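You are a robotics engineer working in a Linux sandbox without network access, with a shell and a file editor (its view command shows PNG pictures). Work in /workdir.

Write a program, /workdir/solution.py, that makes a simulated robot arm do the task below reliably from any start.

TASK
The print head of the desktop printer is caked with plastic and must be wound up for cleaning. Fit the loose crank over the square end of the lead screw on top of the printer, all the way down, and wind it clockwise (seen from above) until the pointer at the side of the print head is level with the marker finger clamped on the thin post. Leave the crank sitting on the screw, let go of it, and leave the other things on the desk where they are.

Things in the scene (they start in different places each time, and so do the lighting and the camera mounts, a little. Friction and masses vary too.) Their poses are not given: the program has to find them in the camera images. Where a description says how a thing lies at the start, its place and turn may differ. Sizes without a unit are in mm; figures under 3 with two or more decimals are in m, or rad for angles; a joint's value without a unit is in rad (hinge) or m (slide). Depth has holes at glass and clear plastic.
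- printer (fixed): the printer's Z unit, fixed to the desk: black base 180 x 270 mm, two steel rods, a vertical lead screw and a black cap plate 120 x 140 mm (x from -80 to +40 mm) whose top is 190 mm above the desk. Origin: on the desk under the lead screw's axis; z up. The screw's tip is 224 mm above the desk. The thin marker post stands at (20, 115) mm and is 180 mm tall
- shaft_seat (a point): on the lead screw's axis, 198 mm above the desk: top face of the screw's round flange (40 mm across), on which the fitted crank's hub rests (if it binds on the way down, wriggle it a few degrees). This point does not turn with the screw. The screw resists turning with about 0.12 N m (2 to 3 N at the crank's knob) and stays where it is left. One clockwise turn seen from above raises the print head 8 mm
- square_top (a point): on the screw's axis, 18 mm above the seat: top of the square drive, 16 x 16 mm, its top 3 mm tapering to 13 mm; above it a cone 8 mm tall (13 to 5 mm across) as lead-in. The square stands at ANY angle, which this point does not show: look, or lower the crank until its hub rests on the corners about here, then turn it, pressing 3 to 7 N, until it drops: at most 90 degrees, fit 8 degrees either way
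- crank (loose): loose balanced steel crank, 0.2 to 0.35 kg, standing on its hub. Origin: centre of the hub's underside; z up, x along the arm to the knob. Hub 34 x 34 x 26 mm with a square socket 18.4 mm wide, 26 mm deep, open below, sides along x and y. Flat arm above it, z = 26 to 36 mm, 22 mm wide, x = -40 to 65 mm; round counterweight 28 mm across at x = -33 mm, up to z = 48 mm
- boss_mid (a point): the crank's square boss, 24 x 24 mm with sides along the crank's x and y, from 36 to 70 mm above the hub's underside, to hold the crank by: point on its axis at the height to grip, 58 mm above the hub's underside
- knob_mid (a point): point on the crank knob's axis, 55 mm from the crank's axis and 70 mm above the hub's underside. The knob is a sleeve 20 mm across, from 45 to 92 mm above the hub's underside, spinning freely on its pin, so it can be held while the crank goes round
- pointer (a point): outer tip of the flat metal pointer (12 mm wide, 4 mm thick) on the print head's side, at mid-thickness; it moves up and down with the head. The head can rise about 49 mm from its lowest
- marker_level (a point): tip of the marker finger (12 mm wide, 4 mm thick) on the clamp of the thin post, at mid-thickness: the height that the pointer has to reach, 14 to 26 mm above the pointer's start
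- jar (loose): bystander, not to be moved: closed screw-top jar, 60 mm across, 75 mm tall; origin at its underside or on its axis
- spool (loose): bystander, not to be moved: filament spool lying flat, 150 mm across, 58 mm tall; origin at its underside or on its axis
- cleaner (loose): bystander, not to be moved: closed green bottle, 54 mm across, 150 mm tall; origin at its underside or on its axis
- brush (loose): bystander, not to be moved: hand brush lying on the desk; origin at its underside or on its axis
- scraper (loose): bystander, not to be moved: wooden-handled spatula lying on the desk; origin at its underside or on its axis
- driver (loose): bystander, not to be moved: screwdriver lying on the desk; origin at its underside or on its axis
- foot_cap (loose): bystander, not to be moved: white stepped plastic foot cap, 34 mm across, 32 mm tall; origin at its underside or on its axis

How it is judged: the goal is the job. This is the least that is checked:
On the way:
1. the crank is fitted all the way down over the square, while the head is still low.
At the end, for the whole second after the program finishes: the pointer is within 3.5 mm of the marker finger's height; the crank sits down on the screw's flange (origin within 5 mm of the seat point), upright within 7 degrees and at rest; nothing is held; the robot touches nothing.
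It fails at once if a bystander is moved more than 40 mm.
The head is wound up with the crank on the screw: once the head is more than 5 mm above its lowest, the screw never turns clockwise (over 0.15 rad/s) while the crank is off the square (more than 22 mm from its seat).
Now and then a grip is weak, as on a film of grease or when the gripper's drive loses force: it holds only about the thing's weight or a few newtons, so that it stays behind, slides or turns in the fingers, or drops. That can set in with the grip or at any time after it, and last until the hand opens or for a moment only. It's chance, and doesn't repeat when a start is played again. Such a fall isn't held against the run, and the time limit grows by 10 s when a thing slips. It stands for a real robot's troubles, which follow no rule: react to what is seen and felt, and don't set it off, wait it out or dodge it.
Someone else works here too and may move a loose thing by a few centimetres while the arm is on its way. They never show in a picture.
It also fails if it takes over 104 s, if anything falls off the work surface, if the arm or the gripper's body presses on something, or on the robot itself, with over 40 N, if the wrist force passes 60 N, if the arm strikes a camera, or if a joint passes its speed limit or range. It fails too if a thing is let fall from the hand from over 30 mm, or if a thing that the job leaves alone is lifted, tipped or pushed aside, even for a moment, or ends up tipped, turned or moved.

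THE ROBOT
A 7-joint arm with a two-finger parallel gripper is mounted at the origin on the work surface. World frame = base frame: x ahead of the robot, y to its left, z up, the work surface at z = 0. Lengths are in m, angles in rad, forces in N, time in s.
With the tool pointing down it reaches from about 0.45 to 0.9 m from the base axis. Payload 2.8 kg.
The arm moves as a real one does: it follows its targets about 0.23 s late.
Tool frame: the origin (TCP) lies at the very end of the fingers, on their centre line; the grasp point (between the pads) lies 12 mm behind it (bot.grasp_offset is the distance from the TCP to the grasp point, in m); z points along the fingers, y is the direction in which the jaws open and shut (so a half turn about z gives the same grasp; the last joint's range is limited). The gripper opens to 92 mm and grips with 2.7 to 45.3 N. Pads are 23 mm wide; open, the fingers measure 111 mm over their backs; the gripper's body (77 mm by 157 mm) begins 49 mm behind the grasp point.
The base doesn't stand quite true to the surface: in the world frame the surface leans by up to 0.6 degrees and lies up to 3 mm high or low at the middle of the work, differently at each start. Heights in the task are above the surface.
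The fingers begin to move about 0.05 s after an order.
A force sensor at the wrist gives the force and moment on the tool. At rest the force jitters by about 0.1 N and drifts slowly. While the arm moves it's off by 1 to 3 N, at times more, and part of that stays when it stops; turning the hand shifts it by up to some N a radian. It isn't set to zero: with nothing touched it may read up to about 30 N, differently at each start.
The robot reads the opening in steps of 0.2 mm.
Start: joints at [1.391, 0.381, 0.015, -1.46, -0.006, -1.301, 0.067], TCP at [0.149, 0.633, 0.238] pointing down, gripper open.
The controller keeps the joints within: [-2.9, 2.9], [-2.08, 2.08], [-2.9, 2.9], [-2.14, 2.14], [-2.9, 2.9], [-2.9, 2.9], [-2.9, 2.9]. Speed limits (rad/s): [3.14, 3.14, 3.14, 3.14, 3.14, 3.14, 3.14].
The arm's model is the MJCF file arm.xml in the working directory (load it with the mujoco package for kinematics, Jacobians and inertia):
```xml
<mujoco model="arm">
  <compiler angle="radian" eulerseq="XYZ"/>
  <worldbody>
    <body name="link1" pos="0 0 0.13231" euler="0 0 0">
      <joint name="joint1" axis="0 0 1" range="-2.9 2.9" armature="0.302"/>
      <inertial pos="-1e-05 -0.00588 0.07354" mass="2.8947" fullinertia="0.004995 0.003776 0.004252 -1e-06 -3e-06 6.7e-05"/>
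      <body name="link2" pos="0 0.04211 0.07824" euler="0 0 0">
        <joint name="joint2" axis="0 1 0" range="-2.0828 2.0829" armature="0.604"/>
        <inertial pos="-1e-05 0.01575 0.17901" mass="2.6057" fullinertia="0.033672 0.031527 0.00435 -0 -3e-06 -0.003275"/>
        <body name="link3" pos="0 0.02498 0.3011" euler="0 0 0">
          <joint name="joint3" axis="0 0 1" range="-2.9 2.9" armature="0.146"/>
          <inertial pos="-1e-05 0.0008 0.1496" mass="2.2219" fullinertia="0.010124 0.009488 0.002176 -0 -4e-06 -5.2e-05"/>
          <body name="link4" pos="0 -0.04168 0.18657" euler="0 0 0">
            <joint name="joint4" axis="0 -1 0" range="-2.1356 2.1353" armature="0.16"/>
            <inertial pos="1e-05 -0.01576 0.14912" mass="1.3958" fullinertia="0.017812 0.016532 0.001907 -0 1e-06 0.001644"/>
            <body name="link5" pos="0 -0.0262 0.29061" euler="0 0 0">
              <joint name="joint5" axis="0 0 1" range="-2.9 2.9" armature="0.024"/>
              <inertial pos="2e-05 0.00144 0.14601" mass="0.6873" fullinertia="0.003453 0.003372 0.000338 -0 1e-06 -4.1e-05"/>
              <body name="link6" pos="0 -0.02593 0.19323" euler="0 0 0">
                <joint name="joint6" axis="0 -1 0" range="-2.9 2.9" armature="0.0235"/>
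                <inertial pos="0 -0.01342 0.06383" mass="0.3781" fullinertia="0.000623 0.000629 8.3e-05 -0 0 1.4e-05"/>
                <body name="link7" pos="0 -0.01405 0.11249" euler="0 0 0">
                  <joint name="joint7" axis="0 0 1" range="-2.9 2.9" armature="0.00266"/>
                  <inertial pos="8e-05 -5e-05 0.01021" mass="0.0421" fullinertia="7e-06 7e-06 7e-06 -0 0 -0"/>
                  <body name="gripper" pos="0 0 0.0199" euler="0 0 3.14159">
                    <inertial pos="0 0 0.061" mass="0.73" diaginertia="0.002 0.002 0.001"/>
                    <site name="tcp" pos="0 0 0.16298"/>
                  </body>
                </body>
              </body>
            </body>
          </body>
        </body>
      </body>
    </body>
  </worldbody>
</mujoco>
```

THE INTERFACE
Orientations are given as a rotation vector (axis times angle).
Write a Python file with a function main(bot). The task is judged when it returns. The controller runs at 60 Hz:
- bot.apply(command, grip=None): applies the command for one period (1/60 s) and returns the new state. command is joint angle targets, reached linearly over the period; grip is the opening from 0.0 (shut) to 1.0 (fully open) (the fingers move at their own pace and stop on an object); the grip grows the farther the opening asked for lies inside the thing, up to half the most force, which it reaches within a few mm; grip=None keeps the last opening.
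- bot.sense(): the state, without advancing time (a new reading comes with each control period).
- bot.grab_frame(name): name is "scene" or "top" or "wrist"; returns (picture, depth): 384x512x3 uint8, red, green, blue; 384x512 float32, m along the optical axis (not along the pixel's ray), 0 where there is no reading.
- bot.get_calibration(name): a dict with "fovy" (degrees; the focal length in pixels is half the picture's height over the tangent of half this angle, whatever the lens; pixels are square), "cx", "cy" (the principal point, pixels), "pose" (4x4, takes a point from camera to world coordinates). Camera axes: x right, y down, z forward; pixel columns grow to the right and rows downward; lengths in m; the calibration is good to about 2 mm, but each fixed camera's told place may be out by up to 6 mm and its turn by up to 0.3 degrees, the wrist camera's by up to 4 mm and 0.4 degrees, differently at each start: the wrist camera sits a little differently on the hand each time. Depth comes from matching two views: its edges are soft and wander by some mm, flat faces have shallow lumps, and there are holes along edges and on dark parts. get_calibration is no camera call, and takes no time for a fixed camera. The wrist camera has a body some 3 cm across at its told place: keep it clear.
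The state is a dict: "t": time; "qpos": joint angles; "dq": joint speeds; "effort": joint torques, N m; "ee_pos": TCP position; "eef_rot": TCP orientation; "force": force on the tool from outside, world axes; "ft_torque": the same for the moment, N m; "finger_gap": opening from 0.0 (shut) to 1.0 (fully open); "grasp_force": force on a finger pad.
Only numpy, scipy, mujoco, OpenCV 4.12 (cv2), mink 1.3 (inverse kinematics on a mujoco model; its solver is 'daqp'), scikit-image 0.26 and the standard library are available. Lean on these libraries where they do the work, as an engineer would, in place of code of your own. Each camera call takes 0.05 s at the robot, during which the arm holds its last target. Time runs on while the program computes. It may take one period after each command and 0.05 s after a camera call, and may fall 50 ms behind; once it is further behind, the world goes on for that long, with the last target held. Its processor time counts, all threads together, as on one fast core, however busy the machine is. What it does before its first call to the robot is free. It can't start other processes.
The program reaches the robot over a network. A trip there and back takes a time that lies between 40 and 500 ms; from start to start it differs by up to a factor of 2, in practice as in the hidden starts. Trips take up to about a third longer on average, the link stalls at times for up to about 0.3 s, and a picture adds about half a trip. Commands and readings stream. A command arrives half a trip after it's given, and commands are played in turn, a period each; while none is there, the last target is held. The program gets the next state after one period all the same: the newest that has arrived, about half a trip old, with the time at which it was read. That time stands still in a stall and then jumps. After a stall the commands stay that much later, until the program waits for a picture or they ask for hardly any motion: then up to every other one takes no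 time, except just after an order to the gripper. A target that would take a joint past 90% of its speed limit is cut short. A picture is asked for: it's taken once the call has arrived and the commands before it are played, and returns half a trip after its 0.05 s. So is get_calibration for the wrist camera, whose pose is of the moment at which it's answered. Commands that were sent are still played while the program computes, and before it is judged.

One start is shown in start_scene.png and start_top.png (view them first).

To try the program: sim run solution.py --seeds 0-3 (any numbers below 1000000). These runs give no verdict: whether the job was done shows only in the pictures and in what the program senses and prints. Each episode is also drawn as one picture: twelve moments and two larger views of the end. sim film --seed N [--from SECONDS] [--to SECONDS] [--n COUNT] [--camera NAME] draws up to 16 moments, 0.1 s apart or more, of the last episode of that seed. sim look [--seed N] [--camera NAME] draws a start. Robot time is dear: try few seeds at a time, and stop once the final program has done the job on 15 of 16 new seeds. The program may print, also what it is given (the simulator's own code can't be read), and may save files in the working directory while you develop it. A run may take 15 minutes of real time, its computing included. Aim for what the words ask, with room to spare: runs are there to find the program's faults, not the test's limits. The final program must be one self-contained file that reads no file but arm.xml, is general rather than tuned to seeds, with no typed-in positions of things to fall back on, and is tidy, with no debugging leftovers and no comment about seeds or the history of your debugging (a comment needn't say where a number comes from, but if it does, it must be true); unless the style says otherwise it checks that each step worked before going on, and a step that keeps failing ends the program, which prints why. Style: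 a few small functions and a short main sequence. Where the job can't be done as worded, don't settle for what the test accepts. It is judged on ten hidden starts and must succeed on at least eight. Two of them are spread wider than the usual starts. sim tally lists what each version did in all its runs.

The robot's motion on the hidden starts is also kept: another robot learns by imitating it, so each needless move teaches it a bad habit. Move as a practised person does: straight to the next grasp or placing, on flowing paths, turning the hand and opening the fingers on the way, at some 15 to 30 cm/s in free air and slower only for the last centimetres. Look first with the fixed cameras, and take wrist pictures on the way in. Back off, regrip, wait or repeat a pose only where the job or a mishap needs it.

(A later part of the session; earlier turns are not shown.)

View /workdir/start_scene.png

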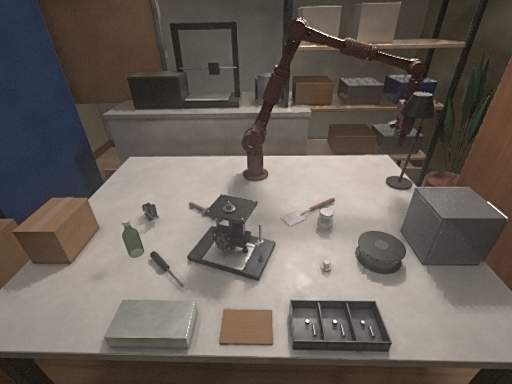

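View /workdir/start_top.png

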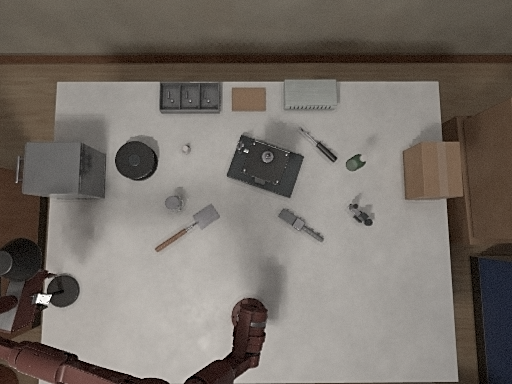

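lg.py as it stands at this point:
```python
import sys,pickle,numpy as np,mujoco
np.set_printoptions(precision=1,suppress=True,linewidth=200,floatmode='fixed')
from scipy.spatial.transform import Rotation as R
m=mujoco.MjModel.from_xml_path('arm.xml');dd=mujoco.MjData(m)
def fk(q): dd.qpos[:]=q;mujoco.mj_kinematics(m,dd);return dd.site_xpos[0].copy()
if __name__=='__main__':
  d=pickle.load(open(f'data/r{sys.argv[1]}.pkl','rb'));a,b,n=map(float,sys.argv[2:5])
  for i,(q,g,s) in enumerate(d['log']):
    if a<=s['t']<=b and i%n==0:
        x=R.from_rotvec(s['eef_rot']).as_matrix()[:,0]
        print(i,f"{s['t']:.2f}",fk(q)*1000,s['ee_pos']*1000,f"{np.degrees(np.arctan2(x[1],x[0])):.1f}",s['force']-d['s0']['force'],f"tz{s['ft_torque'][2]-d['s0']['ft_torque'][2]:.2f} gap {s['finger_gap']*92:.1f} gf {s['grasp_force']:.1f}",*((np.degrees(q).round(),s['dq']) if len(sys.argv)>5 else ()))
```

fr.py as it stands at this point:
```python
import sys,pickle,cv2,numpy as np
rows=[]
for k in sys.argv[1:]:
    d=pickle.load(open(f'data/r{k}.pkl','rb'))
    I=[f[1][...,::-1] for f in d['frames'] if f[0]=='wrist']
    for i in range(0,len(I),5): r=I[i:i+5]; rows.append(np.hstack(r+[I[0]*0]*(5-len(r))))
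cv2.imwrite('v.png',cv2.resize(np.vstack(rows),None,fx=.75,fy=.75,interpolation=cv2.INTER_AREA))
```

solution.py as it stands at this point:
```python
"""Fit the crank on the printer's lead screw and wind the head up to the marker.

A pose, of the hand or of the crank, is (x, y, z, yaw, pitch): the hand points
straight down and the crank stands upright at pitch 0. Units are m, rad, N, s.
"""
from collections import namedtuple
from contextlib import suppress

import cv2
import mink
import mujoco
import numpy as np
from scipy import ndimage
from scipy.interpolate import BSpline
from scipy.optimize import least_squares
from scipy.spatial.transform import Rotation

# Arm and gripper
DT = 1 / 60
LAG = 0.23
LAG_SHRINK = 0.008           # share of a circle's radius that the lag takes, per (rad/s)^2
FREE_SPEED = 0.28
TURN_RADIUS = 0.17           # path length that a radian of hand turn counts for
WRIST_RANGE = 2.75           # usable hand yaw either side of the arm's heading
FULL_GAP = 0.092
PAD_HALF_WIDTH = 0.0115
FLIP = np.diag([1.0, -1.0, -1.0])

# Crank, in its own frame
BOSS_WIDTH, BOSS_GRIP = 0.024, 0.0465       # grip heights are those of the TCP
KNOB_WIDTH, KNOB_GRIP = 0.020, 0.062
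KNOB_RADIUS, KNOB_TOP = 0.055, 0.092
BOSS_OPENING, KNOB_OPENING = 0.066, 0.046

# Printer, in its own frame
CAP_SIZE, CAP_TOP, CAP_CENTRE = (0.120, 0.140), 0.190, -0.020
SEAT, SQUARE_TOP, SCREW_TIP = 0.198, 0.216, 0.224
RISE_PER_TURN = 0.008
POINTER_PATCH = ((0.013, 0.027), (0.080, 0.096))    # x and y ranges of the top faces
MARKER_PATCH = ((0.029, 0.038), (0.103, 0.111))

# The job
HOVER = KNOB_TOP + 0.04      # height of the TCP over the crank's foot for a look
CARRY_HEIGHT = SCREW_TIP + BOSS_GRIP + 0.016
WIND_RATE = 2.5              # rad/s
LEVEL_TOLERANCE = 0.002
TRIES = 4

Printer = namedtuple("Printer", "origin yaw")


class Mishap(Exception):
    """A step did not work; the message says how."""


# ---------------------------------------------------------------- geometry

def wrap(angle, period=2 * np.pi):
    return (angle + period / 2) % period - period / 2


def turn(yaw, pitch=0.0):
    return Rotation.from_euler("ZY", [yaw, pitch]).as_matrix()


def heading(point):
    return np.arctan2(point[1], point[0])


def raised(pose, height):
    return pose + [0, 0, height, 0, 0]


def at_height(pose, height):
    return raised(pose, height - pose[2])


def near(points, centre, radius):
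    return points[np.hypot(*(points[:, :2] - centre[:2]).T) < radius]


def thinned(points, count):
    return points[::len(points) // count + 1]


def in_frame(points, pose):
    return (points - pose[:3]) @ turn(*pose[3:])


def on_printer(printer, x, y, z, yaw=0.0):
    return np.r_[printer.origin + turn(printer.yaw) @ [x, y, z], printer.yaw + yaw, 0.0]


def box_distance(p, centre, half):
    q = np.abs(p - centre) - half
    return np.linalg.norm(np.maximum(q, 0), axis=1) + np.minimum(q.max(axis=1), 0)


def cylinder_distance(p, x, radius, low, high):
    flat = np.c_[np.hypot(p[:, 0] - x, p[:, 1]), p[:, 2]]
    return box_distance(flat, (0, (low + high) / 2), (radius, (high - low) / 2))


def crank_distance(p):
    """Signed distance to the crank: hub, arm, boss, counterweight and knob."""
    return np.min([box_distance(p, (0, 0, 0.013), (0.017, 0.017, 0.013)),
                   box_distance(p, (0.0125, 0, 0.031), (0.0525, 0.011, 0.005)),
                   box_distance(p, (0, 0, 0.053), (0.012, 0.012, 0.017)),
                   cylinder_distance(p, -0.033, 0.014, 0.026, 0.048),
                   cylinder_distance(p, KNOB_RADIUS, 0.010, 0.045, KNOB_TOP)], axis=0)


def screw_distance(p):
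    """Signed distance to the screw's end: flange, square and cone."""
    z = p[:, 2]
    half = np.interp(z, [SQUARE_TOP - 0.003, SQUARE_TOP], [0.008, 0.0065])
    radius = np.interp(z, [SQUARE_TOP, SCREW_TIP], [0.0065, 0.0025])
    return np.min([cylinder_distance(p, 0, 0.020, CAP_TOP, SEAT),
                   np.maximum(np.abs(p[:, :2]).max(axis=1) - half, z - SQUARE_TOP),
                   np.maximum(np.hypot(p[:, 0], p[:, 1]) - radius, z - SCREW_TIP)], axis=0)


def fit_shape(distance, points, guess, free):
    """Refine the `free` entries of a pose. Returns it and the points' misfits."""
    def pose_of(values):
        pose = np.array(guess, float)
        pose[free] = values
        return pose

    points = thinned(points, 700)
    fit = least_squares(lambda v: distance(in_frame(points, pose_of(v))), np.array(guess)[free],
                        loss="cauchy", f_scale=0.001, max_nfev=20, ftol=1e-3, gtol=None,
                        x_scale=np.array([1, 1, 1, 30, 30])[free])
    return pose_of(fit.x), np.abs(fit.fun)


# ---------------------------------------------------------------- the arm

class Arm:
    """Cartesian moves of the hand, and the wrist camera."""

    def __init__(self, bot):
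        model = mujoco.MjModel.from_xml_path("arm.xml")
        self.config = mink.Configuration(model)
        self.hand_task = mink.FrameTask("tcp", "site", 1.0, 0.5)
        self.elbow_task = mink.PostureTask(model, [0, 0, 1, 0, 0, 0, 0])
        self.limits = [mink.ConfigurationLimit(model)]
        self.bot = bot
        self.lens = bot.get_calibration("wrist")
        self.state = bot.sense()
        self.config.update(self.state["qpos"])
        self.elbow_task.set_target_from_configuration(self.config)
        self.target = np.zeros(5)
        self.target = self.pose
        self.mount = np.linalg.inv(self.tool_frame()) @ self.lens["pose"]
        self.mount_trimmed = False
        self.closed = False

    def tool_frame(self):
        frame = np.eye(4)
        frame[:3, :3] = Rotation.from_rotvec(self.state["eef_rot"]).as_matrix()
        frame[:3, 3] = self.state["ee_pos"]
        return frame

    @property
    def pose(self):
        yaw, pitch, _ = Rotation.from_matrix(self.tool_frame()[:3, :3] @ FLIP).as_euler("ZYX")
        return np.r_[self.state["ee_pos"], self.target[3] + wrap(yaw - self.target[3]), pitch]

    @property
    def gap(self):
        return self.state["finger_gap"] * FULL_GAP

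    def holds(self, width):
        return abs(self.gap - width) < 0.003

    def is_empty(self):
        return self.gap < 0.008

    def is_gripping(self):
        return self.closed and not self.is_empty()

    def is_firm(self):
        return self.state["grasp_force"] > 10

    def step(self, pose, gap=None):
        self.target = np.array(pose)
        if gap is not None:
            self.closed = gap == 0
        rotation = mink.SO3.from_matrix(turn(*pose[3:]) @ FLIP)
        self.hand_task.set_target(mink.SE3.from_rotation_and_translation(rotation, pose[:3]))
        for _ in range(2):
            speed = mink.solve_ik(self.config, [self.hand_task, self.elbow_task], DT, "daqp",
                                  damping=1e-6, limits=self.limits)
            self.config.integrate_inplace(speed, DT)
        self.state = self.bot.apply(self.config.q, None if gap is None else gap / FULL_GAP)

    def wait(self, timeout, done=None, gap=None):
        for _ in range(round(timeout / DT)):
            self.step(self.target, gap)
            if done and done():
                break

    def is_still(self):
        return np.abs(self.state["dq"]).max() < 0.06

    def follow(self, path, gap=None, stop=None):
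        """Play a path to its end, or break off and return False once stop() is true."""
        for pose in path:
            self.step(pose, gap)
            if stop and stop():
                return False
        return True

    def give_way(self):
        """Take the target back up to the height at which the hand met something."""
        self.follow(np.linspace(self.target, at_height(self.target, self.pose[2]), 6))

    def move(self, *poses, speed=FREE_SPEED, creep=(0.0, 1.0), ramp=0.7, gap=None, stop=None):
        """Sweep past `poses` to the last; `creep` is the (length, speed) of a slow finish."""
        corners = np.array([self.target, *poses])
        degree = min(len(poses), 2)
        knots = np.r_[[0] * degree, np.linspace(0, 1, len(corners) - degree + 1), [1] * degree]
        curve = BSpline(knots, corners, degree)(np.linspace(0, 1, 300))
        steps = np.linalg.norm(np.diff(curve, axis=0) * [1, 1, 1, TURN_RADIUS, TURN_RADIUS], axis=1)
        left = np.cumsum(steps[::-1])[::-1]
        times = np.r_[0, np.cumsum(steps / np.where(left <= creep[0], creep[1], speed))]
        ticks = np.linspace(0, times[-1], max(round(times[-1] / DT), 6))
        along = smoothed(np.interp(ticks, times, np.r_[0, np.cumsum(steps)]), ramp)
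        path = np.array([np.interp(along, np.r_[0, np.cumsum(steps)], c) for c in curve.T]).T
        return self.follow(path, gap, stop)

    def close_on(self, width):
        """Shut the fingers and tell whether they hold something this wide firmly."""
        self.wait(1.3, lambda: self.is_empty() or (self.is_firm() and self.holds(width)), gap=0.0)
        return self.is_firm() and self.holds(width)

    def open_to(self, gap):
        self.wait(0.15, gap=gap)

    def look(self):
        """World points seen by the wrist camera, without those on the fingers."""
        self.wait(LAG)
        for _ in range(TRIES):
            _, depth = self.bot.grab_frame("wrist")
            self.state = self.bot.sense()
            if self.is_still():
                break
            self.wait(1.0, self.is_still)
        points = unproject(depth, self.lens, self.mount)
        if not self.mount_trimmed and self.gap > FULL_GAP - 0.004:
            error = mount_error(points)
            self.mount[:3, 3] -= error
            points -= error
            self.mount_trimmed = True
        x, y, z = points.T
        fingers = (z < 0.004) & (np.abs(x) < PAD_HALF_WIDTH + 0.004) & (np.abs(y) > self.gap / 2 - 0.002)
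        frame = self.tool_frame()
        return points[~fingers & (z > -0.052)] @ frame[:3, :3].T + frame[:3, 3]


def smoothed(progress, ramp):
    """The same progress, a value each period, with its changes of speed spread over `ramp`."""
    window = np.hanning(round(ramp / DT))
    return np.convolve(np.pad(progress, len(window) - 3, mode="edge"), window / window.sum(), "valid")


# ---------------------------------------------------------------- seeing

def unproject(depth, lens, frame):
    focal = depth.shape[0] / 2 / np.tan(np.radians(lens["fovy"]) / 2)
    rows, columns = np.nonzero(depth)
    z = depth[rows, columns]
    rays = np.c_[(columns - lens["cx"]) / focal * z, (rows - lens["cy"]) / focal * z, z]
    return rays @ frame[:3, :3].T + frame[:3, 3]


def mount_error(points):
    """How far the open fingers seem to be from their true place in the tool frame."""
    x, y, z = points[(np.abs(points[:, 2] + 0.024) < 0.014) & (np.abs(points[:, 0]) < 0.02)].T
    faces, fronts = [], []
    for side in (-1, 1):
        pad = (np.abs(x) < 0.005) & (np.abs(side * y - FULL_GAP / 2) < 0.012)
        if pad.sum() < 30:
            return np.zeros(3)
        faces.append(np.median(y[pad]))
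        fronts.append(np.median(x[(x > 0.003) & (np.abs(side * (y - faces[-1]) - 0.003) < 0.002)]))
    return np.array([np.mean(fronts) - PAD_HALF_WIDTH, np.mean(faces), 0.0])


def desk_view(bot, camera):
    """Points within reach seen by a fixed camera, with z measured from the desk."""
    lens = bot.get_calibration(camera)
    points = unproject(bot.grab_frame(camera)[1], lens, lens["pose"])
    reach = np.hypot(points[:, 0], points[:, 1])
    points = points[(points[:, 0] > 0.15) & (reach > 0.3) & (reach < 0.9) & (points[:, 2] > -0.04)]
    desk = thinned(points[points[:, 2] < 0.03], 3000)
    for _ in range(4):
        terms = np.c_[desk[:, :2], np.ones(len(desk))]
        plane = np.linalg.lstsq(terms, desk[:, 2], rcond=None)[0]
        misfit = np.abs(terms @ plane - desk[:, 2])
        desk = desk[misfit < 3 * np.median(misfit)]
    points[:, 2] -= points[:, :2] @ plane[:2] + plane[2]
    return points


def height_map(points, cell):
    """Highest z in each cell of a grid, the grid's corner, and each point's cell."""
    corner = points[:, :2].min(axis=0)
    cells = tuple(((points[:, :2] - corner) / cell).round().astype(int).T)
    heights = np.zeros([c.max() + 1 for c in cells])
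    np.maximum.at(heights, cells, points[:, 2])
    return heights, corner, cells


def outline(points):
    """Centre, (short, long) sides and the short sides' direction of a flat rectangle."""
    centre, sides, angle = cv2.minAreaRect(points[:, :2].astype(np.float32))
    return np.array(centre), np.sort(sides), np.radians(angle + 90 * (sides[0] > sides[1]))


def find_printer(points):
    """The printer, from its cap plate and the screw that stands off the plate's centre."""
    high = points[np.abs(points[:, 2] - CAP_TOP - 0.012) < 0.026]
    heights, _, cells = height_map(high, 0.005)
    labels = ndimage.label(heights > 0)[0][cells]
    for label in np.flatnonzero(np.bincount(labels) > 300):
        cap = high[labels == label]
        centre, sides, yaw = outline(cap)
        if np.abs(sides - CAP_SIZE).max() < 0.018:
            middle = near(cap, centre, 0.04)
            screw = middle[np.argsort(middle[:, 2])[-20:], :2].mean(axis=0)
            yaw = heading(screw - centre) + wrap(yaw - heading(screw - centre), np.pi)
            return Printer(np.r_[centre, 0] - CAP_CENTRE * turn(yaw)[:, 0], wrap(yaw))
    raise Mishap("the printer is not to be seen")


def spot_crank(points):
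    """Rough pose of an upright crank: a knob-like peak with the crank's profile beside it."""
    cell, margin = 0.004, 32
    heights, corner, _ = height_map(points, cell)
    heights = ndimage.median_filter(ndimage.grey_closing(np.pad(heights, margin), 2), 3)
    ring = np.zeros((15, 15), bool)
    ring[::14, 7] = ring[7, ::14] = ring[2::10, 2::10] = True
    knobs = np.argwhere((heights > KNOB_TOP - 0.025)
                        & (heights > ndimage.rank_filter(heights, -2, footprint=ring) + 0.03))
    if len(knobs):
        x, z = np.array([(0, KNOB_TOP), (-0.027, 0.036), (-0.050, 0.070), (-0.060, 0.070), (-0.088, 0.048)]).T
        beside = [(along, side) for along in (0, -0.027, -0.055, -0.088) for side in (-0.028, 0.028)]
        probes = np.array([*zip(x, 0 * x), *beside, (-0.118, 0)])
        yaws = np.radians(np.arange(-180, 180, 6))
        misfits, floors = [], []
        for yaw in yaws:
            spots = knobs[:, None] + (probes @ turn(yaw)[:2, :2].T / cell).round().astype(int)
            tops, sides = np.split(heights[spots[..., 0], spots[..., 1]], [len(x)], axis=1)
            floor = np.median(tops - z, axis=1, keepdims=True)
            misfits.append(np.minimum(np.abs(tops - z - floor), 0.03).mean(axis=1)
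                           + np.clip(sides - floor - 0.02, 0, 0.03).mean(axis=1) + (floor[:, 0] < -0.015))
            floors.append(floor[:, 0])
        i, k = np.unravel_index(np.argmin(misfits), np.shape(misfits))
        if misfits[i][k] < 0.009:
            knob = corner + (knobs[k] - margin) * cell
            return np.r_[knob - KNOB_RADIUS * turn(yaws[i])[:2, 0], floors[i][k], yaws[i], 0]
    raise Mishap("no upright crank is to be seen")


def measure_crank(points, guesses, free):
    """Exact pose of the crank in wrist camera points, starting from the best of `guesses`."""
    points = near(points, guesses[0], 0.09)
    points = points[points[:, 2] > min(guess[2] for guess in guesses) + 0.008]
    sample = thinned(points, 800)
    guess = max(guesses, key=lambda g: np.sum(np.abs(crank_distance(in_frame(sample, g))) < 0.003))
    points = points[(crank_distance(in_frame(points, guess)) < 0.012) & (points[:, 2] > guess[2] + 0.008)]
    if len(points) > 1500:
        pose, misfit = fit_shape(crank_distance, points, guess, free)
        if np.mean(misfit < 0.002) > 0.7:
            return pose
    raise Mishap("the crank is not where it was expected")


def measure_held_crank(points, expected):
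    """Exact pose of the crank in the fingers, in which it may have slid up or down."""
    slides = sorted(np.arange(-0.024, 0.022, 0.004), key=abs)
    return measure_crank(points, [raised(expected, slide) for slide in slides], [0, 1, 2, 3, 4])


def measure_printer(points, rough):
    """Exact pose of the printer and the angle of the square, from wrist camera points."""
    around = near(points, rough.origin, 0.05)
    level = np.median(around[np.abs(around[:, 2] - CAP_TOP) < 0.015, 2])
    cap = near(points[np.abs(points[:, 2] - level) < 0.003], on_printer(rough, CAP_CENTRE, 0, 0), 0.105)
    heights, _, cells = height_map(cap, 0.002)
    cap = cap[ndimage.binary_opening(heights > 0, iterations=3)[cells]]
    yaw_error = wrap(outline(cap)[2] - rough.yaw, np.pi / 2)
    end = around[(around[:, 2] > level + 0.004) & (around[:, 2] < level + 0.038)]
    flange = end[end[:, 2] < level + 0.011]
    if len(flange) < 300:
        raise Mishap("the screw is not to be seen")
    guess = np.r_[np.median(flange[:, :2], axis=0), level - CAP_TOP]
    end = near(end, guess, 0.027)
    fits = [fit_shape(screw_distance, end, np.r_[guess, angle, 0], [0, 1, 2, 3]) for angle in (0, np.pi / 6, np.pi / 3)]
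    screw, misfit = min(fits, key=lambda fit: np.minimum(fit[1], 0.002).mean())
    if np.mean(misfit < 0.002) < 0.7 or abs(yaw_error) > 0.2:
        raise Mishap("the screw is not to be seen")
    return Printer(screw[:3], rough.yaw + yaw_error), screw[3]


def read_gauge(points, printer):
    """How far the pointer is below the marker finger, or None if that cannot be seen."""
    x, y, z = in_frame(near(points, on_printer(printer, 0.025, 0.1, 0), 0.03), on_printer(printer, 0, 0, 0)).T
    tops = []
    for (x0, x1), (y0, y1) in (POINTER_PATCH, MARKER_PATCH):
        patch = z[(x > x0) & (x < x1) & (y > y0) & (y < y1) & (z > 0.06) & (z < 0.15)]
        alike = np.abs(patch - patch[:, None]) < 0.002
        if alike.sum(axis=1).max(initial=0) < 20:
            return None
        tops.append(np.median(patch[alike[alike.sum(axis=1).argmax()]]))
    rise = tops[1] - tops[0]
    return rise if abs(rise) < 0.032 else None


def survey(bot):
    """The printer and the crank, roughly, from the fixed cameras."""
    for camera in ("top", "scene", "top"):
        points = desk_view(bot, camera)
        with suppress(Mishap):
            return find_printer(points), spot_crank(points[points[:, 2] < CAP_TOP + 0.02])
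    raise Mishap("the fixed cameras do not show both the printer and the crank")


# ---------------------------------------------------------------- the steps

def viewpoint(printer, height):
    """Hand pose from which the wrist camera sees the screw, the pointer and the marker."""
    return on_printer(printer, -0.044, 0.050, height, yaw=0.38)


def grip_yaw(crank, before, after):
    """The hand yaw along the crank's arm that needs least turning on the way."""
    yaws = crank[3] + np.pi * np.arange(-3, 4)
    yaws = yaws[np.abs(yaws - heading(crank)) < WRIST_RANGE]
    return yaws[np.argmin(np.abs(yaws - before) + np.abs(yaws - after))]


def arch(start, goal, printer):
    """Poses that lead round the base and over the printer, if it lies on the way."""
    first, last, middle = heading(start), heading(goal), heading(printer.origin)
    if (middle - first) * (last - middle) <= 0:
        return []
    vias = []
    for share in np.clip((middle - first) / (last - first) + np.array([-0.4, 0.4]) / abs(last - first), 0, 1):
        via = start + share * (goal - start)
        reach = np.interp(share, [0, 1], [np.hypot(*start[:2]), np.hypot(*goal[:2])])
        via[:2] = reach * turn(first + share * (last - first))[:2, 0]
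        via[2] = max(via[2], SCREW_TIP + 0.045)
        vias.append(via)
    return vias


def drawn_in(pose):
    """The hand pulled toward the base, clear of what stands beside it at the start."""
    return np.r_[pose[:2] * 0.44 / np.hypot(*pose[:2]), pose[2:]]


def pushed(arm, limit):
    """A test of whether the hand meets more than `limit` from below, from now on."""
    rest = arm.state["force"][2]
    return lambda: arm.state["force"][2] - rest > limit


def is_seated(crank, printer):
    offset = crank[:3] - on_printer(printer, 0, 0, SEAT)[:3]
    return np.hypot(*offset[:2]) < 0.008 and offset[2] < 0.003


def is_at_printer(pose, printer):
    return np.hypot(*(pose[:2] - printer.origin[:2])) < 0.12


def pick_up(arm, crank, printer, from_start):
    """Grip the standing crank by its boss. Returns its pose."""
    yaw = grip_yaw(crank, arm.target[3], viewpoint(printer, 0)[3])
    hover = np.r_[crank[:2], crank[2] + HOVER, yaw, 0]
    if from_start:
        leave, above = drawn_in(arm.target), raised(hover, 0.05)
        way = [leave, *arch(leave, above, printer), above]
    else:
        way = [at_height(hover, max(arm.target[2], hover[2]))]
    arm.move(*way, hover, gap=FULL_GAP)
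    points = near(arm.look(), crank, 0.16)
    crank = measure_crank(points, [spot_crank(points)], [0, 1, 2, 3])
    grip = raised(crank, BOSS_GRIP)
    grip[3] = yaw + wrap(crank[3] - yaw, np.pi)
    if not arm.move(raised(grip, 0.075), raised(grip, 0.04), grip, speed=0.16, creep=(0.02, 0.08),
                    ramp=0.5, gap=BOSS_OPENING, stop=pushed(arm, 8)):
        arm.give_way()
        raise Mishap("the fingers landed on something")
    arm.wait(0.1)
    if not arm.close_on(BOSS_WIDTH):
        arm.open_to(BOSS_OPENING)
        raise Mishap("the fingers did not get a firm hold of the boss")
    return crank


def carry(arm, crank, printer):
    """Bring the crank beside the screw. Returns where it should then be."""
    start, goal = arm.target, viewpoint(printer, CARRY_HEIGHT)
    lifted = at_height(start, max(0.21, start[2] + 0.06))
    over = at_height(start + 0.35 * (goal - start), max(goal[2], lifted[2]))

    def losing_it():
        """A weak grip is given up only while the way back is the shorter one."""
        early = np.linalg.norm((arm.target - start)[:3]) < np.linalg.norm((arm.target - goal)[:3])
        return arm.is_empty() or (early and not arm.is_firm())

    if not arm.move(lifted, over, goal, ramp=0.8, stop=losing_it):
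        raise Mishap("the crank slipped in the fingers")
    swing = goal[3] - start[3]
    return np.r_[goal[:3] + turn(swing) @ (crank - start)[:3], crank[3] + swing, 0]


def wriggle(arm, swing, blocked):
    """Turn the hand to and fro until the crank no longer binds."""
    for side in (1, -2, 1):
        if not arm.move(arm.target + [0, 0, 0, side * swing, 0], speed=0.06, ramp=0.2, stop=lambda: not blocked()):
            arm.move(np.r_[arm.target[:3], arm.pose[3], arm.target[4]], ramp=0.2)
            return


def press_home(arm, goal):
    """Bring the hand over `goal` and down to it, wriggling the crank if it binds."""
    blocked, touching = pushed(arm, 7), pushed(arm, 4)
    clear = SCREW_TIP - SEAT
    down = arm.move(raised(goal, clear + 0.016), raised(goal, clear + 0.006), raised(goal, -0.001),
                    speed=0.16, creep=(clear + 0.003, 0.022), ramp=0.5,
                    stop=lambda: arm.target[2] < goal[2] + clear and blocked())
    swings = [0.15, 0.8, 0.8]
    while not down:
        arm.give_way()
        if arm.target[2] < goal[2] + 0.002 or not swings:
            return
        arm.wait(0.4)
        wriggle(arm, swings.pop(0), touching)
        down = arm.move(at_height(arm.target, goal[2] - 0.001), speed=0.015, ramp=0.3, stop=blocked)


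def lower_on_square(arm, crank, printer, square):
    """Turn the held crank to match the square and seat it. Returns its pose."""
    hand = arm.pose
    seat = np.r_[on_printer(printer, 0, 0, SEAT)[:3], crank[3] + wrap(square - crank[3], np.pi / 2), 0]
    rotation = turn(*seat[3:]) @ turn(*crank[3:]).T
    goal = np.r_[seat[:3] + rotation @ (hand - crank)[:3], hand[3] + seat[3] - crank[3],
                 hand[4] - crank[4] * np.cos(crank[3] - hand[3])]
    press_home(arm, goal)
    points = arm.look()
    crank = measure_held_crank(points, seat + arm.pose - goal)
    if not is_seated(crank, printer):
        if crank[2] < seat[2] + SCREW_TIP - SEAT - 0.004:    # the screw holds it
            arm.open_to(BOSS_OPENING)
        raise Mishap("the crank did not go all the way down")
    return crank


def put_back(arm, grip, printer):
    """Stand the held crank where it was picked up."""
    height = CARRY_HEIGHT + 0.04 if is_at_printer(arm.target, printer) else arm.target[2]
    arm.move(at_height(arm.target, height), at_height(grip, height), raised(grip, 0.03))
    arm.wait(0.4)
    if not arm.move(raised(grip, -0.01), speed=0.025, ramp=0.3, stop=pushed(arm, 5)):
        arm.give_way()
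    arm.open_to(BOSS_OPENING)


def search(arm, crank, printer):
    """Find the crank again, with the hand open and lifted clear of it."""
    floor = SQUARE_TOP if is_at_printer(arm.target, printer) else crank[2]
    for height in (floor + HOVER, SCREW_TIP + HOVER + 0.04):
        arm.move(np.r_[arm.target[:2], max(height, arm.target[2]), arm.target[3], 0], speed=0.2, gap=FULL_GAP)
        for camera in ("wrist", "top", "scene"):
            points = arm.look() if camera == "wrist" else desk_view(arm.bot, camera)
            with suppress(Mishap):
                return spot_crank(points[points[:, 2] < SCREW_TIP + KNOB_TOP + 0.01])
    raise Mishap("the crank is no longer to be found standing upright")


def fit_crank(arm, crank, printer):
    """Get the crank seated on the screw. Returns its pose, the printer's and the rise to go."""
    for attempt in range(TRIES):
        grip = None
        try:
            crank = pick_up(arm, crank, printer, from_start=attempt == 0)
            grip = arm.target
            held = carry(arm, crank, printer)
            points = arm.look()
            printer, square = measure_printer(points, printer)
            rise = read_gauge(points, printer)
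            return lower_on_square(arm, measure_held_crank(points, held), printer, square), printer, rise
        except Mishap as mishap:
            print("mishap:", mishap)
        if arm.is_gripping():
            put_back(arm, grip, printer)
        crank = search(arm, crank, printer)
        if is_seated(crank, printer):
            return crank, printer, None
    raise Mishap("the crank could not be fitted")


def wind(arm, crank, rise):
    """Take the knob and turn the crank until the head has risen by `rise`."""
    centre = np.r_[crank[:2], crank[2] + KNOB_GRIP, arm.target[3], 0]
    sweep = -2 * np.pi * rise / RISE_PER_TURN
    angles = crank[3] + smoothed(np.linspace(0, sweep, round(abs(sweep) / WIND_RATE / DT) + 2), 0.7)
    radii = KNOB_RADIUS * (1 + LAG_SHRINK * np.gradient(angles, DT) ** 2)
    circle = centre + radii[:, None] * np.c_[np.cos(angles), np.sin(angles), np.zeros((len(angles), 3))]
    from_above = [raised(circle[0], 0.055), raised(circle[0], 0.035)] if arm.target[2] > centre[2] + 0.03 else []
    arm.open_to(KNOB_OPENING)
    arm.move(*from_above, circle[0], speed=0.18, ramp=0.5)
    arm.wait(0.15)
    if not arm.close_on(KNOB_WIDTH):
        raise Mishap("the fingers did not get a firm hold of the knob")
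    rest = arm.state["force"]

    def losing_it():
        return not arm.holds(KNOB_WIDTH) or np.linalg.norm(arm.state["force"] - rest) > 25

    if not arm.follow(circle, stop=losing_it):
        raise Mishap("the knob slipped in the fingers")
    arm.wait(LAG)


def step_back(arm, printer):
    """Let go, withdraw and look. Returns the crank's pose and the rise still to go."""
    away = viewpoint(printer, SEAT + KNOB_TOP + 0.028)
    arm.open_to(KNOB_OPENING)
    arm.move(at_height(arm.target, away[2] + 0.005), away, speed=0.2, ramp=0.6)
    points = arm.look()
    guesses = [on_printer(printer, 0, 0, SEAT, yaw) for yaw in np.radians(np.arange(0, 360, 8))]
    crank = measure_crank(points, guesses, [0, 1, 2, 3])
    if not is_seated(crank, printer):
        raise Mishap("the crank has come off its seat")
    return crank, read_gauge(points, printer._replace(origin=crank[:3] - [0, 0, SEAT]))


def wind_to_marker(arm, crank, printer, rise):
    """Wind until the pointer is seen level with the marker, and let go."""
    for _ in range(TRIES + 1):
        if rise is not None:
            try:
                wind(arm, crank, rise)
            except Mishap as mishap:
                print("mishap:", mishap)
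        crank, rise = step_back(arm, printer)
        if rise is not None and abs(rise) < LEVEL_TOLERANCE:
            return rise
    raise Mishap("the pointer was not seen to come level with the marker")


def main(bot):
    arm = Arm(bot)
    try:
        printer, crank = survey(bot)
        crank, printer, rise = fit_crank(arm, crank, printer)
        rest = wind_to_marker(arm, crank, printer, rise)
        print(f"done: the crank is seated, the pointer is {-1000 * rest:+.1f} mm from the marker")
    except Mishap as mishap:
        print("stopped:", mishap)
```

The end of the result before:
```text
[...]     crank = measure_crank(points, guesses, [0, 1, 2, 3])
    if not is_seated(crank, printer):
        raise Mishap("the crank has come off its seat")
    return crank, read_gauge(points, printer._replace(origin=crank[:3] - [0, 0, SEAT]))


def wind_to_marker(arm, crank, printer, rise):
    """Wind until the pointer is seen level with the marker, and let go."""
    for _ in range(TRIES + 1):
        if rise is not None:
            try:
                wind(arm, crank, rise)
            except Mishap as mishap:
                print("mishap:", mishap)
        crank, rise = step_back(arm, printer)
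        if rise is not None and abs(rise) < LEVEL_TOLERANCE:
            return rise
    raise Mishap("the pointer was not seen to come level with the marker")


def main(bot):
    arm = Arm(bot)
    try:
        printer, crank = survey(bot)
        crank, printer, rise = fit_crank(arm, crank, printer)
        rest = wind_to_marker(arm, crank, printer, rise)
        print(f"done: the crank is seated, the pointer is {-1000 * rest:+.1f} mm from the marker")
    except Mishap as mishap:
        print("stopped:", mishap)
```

```bash
cd /workdir; cat ed.py > e1.py; cat >> e1.py <<'E'
rep("""        if arm.is_gripping():
""","""        arm.wait(0.5, lambda: not arm.is_gripping())    # fingers that have lost the crank are still closing
        if arm.is_gripping():
""")
rep("""    arm.move(at_height(arm.target, height), at_height(grip, height), raised(grip, 0.03))
""","""    if not arm.move(at_height(arm.target, height), at_height(grip, height), raised(grip, 0.03), stop=arm.is_empty):
        return
""")
rep("""    fits = [fit_shape(screw_distance, end, np.r_[guess, angle, 0], [0, 1, 2, 3]) for angle in (0, np.pi / 6, np.pi / 3)]
""","""    fits = [fit_shape(screw_distance, end, np.r_[guess, angle, 0], [0, 1, 2, 3])
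            for angle in np.radians([0, 30, 60])]
""")
rep("""        x, z = np.array([(0, KNOB_TOP)""","""        # Heights along the crank from its knob: knob, arm, boss (twice), counterweight.
        x, z = np.array([(0, KNOB_TOP)""")
rep("""        self.wait(LAG)
        for _ in range(TRIES):""","""        self.wait(LAG)
        for _ in range(TRIES):    # a picture only matches the pose read with it if the arm is at rest""")
open('solution.py','w').write(s)
E
python e1.py; awk 'length>120' solution.py
cat > fd.py <<'E'

_ap=Rec.apply; F={'a':0,'n':0}
def ap(s,q,g=None):
    st=s.b.sense()
    if F['a']==0 and st['grasp_force']>10: F['a']=1; F['n']=0
    if F['a']==1:
        F['n']+=1
        if F['n']>30: F['a']=2; F['n']=0
    if F['a']==2:
        F['n']+=1; g=23.0/92
        if F['n']>15: F['a']=3; g=0.; print('force',st['grasp_force'])
    return _ap(s,q,g)
Rec.apply=ap
E
for f in a d; do cat solution.py rec.py f$f.py > dev$f.py; done
sim run deva.py --seeds 16; sim run devd.py --seeds 17
```

```text
seed 16: ran (14.33 s, 0.05 s of it while the program computed)
  peaks (forces smoothed over 0.04 s; joint_speed as a share of its limit): {'wrist_N': 23.05, 'joint_speed': 0.31}; upsets: ['crank was moved 20 mm at 2.6 s']
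  printed:
    PIC top 0.3 dq 0.001
    PIC wrist 3.67 dq 0.019
    mishap: the crank slipped in the fingers
    PIC wrist 9.75 dq 0.026
    PIC top 9.94 dq 0.006
    PIC scene 10.12 dq 0.001
    PIC wrist 12.52 dq 0.008
    PIC top 12.76 dq 0.003
    PIC scene 12.99 dq 0.001
    stopped: the crank is no longer to be found standing upright
    saved data/r8496.pkl
seed 16 drawn, picture: /workdir/pics/film_22_16.png
1 run
seed 17: ran (23.42 s, 0.23 s of it while the program computed)
  peaks (forces smoothed over 0.04 s; joint_speed as a share of its limit): {'wrist_N': 9.63, 'joint_speed': 0.32}
  printed:
    PIC top 0.22 dq 0.001
    PIC wrist 3.65 dq 0.015
    force 22.642036378383636
    PIC wrist 8.27 dq 0.042
    PIC wrist 11.5 dq 0.009
    PIC wrist 21.98 dq 0.029
    done: the crank is seated, the pointer is +0.5 mm from the marker
    saved data/r5851.pkl
seed 17 drawn, picture: /workdir/pics/film_23_17.png
1 run
```

```bash
cd /workdir; python lg.py 8496 4.9 9.8 6; python fr.py 8496
```

View /workdir/v.png

```text
264 4.97 [594.9 323.1  50.8] [595.6 322.2  56.8] 119.0 [ 0.4 -0.9  0.4] tz-0.23 gap 65.9 gf 0.0
270 5.07 [594.9 323.1  50.8] [595.5 322.2  53.6] 119.0 [ 0.3 -0.0 -0.6] tz-0.21 gap 65.9 gf 0.0
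276 5.17 [594.9 323.1  50.8] [595.4 322.5  52.1] 119.0 [0.3 0.0 0.5] tz-0.21 gap 55.5 gf 0.0
282 5.27 [594.9 323.1  50.8] [595.2 322.7  51.5] 119.1 [ 0.3 -0.1  0.3] tz-0.21 gap 34.0 gf 0.0
288 5.37 [594.9 323.1  50.8] [594.6 322.5  51.4] 118.9 [ 0.2 -0.6  1.1] tz-0.23 gap 24.0 gf 22.6
294 5.46 [594.9 323.1  51.5] [594.6 322.5  51.4] 119.0 [ 0.4 -0.6  1.8] tz-0.21 gap 24.0 gf 22.6
300 5.57 [594.9 323.1  52.2] [594.6 322.9  50.9] 119.0 [0.4 0.1 0.1] tz-0.20 gap 27.3 gf 0.0
306 5.67 [594.9 323.1  52.2] [594.6 322.9  50.8] 119.1 [0.4 0.0 0.2] tz-0.21 gap 28.0 gf 0.0
312 5.76 [594.9 323.1  52.2] [594.5 323.0  50.8] 119.1 [ 0.4 -0.0  0.2] tz-0.22 gap 28.0 gf 0.0
318 5.87 [594.9 323.1  52.2] [594.5 323.0  50.8] 119.1 [ 0.4  0.0 -0.1] tz-0.21 gap 28.0 gf 0.0
324 5.97 [594.9 323.1  52.2] [594.4 322.9  50.8] 119.1 [ 0.4  0.2 -0.0] tz-0.21 gap 28.0 gf 0.0
330 6.06 [594.9 323.1  52.3] [594.3 322.8  50.8] 119.1 [ 0.4  0.3 -0.0] tz-0.20 gap 28.0 gf 0.0
336 6.17 [594.9 323.1  53.8] [594.3 322.8  50.8] 119.1 [ 0.4  0.1 -0.1] tz-0.21 gap 28.0 gf 0.0
342 6.27 [594.9 323.1  58.8] [594.2 322.8  50.8] 119.1 [0.3 0.2 0.1] tz-0.20 gap 28.0 gf 0.0
348 6.35 [594.9 323.1  66.5] [594.1 322.7  50.9] 119.1 [0.1 0.1 0.0] tz-0.21 gap 28.0 gf 0.0
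354 6.37 [594.9 323.1  74.2] [594.0 322.6  51.0] 119.1 [ 0.3 -0.1  0.0] tz-0.21 gap 28.0 gf 0.0
360 6.57 [594.9 323.1  79.1] [593.9 322.5  57.2] 119.1 [-0.5  0.4 -0.0] tz-0.20 gap 28.0 gf 0.0
366 6.67 [594.9 323.1  80.7] [594.5 322.8  61.3] 119.1 [ 0.4 -0.1 -0.6] tz-0.21 gap 28.0 gf 0.0
372 6.78 [594.9 323.1  80.8] [594.6 323.0  67.0] 119.1 [ 0.1 -0.7 -0.5] tz-0.22 gap 28.0 gf 0.0
378 6.86 [594.9 323.1  80.8] [594.8 323.1  71.9] 119.1 [ 0.2 -0.4 -0.2] tz-0.21 gap 28.0 gf 0.0
384 6.95 [594.9 323.1  80.8] [594.9 323.2  76.2] 119.1 [ 0.3 -0.4  0.8] tz-0.22 gap 28.0 gf 0.0
390 7.06 [594.9 323.1  80.8] [594.9 323.2  78.9] 119.1 [ 0.3 -0.2 -0.3] tz-0.21 gap 22.4 gf 0.0
396 7.17 [594.9 323.1  80.8] [594.8 323.2  80.0] 119.1 [ 0.5 -0.2 -0.4] tz-0.22 gap 3.6 gf 0.0
402 7.27 [594.9 323.1  79.9] [594.7 323.2  80.3] 119.1 [ 0.2 -0.3 -0.4] tz-0.22 gap 0.4 gf 0.0
408 7.37 [594.9 323.1  77.6] [594.8 323.2  80.5] 119.1 [ 0.4 -0.4 -0.4] tz-0.22 gap 0.4 gf 0.0
414 7.47 [594.9 323.1  75.1] [594.8 323.2  80.5] 119.1 [ 0.3 -0.2 -0.3] tz-0.21 gap 0.4 gf 0.0
420 7.57 [594.9 323.1  72.6] [594.9 323.2  80.5] 119.1 [ 0.0 -0.3 -0.5] tz-0.22 gap 0.4 gf 0.0
426 7.66 [594.9 323.1  70.0] [595.7 323.8  80.5] 119.1 [-0.0  0.0 -0.4] tz-0.22 gap 0.4 gf 0.0
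432 7.77 [594.9 323.1  67.5] [596.5 324.3  79.1] 119.1 [ 0.6 -0.4 -0.2] tz-0.22 gap 0.4 gf 0.0
438 7.87 [594.9 323.1  65.0] [596.1 324.1  75.8] 119.1 [ 0.4 -0.5  0.3] tz-0.22 gap 0.4 gf 0.0
444 7.94 [594.9 323.1  62.5] [595.6 323.7  73.2] 119.1 [ 0.5  0.1 -0.3] tz-0.20 gap 0.4 gf 0.0
450 7.94 [594.9 323.1  59.9] [595.6 323.7  73.2] 119.1 [ 0.5  0.1 -0.3] tz-0.20 gap 0.4 gf 0.0
456 8.16 [594.9 323.1  63.8] [596.5 324.2  71.3] 119.1 [-3.0 -1.5 14.0] tz-0.21 gap 0.4 gf 7.1
462 8.27 [594.9 323.1  71.4] [597.1 324.5  71.3] 119.1 [-3.2 -1.6 16.4] tz-0.21 gap 0.4 gf 8.2
468 8.38 [594.9 323.1  71.4] [597.7 324.8  71.2] 119.1 [-4.1 -2.1 19.6] tz-0.24 gap 0.4 gf 9.3
474 8.47 [594.9 323.1  71.6] [598.3 325.2  71.2] 119.3 [-4.5 -2.0 21.7] tz-0.21 gap 0.4 gf 11.0
480 8.57 [594.9 323.1  73.5] [600.8 326.7  71.6] 119.4 [ 2.0  0.7 15.5] tz-0.22 gap 9.1 gf 7.8
486 8.68 [594.9 323.1  79.8] [599.9 325.9  72.8] 119.2 [ 0.7  0.6 12.6] tz-0.20 gap 32.6 gf 6.1
492 8.78 [594.9 323.1  92.0] [596.0 324.4  71.4] 119.3 [ 1.1 -0.7  0.3] tz-0.21 gap 58.2 gf 0.1
498 8.82 [594.9 323.1 107.9] [595.4 323.7  70.8] 119.3 [ 0.8 -0.1 -0.1] tz-0.20 gap 71.0 gf 0.0
504 8.82 [594.9 323.1 122.4] [595.4 323.7  70.8] 119.3 [ 0.8 -0.1 -0.1] tz-0.20 gap 71.0 gf 0.0
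510 9.07 [594.9 323.1 131.7] [593.1 321.7  74.6] 119.1 [ 0.6  0.9 -1.1] tz-0.20 gap 91.9 gf 0.0
516 9.17 [594.9 323.1 135.5] [593.2 321.7  84.2] 119.1 [0.1 0.3 0.3] tz-0.20 gap 91.9 gf 0.0
522 9.27 [594.9 323.1 136.3] [594.4 322.4  97.4] 119.1 [ 0.0 -0.7 -0.7] tz-0.20 gap 91.9 gf 0.0
528 9.38 [594.9 323.1 136.3] [595.2 322.9 112.5] 119.1 [-0.1  0.2 -0.2] tz-0.20 gap 91.9 gf 0.0
534 9.46 [594.9 323.1 136.3] [595.4 323.1 121.9] 119.1 [0.8 0.2 0.4] tz-0.21 gap 91.9 gf 0.0
```

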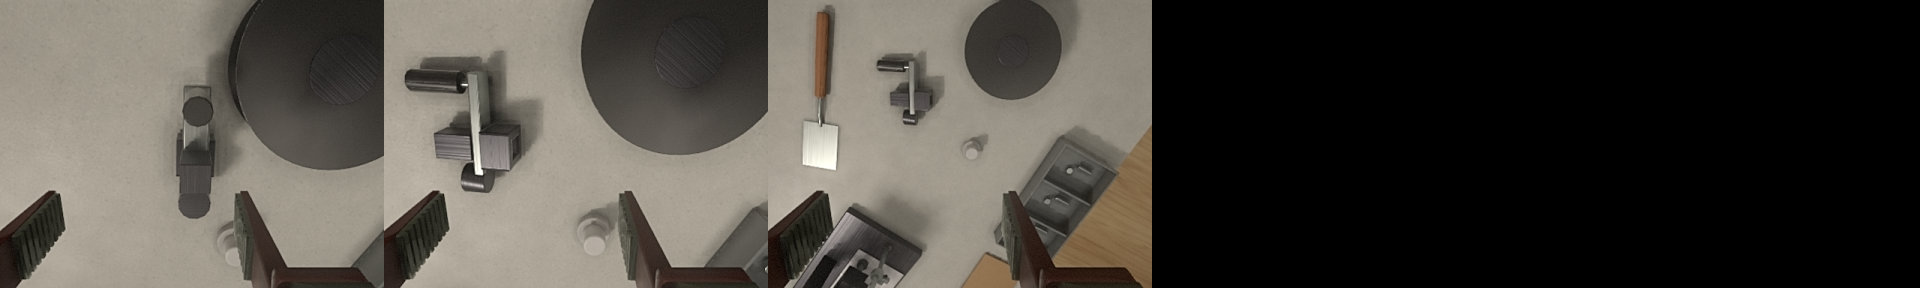

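```bash
cd /workdir; cat ed.py > e1.py; cat >> e1.py <<'E'
between("    def give_way","    def move",'''    def give_way(self, clearance=0.0):
        """Take the target back up to where the hand met something, and let the arm follow."""
        self.follow(np.linspace(self.target, at_height(self.target, self.pose[2] + clearance), 6))
        self.wait(0.4)

''')
rep("""        arm.give_way()
        raise Mishap("the fingers landed""","""        arm.give_way(0.005)
        raise Mishap("the fingers landed""")
rep("""        arm.wait(0.4)
        wriggle(""","""        wriggle(""")
between("def put_back","def search",'''def put_back(arm, grip, printer):
    """Stand the held crank where it was picked up, unless it is lost on the way."""
    if arm.target[2] > grip[2] + 0.03:
        height = CARRY_HEIGHT + 0.04 if is_at_printer(arm.target, printer) else arm.target[2]
        if not arm.move(at_height(arm.target, height), at_height(grip, height), raised(grip, 0.03),
                        stop=arm.is_empty):
            return
        arm.wait(0.4)
    touching = pushed(arm, 5)
    if not arm.move(grip, speed=0.02, ramp=0.3, stop=lambda: touching() or arm.is_empty()):
        arm.give_way(0.001)
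    arm.wait(LAG)
    arm.open_to(BOSS_OPENING)


''')
rep("BOSS_OPENING, KNOB_OPENING = 0.066, 0.046","BOSS_OPENING, KNOB_OPENING = 0.052, 0.046")
open('solution.py','w').write(s)
E
python e1.py
cat > fa.py <<'E'

_ap=Rec.apply; F={'a':0,'n':0}
def ap(s,q,g=None):
    st=s.b.sense()
    if F['a']==0 and st['grasp_force']>10: F['a']=1; F['z']=st['ee_pos'][2]
    if F['a']==1:
        if g is not None and g>0.3: F['a']=2
        else:
            g=26/92
            if st['ee_pos'][2]>F['z']+.02: F['a']=2; g=0.
    return _ap(s,q,g)
Rec.apply=ap
E
cat > fd.py <<'E'

_firm=Arm.is_firm; F={'on':0}
def firm(s):
    if F['on']==0 and s.closed and s.state['ee_pos'][2]>.07 and s.state['ee_pos'][2]<.12: F['on']=1
    if F['on']==1 and not s.closed: F['on']=2
    return _firm(s) and F['on']!=1
Arm.is_firm=firm
_mp=measure_printer
def measure_printer(p,r):
    a,b=_mp(p,r); return a,b-.35
E
for f in a d; do cat solution.py rec.py f$f.py > dev$f.py; done
sim run deva.py --seeds 16 | grep -v PIC; sim run devd.py --seeds 17 | grep -v PIC
```

```text
seed 16: ran (30.73 s, 0.25 s of it while the program computed)
  peaks (forces smoothed over 0.04 s; joint_speed as a share of its limit): {'wrist_N': 6.61, 'joint_speed': 0.31}; upsets: ['crank was moved 20 mm at 2.6 s']
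  printed:
    mishap: the crank slipped in the fingers
    done: the crank is seated, the pointer is -0.4 mm from the marker
    saved data/r8496.pkl
seed 16 drawn, picture: /workdir/pics/film_24_16.png
1 run
seed 17: ran (28.13 s, 0.26 s of it while the program computed)
  peaks (forces smoothed over 0.04 s; joint_speed as a share of its limit): {'wrist_N': 6.75, 'joint_speed': 0.25}
  printed:
    mishap: the crank slipped in the fingers
    mishap: the fingers did not get a firm hold of the boss
    mishap: the fingers did not get a firm hold of the boss
    mishap: the fingers did not get a firm hold of the boss
    stopped: the crank could not be fitted
    saved data/r5851.pkl
seed 17 drawn, picture: /workdir/pics/film_25_17.png
1 run
```

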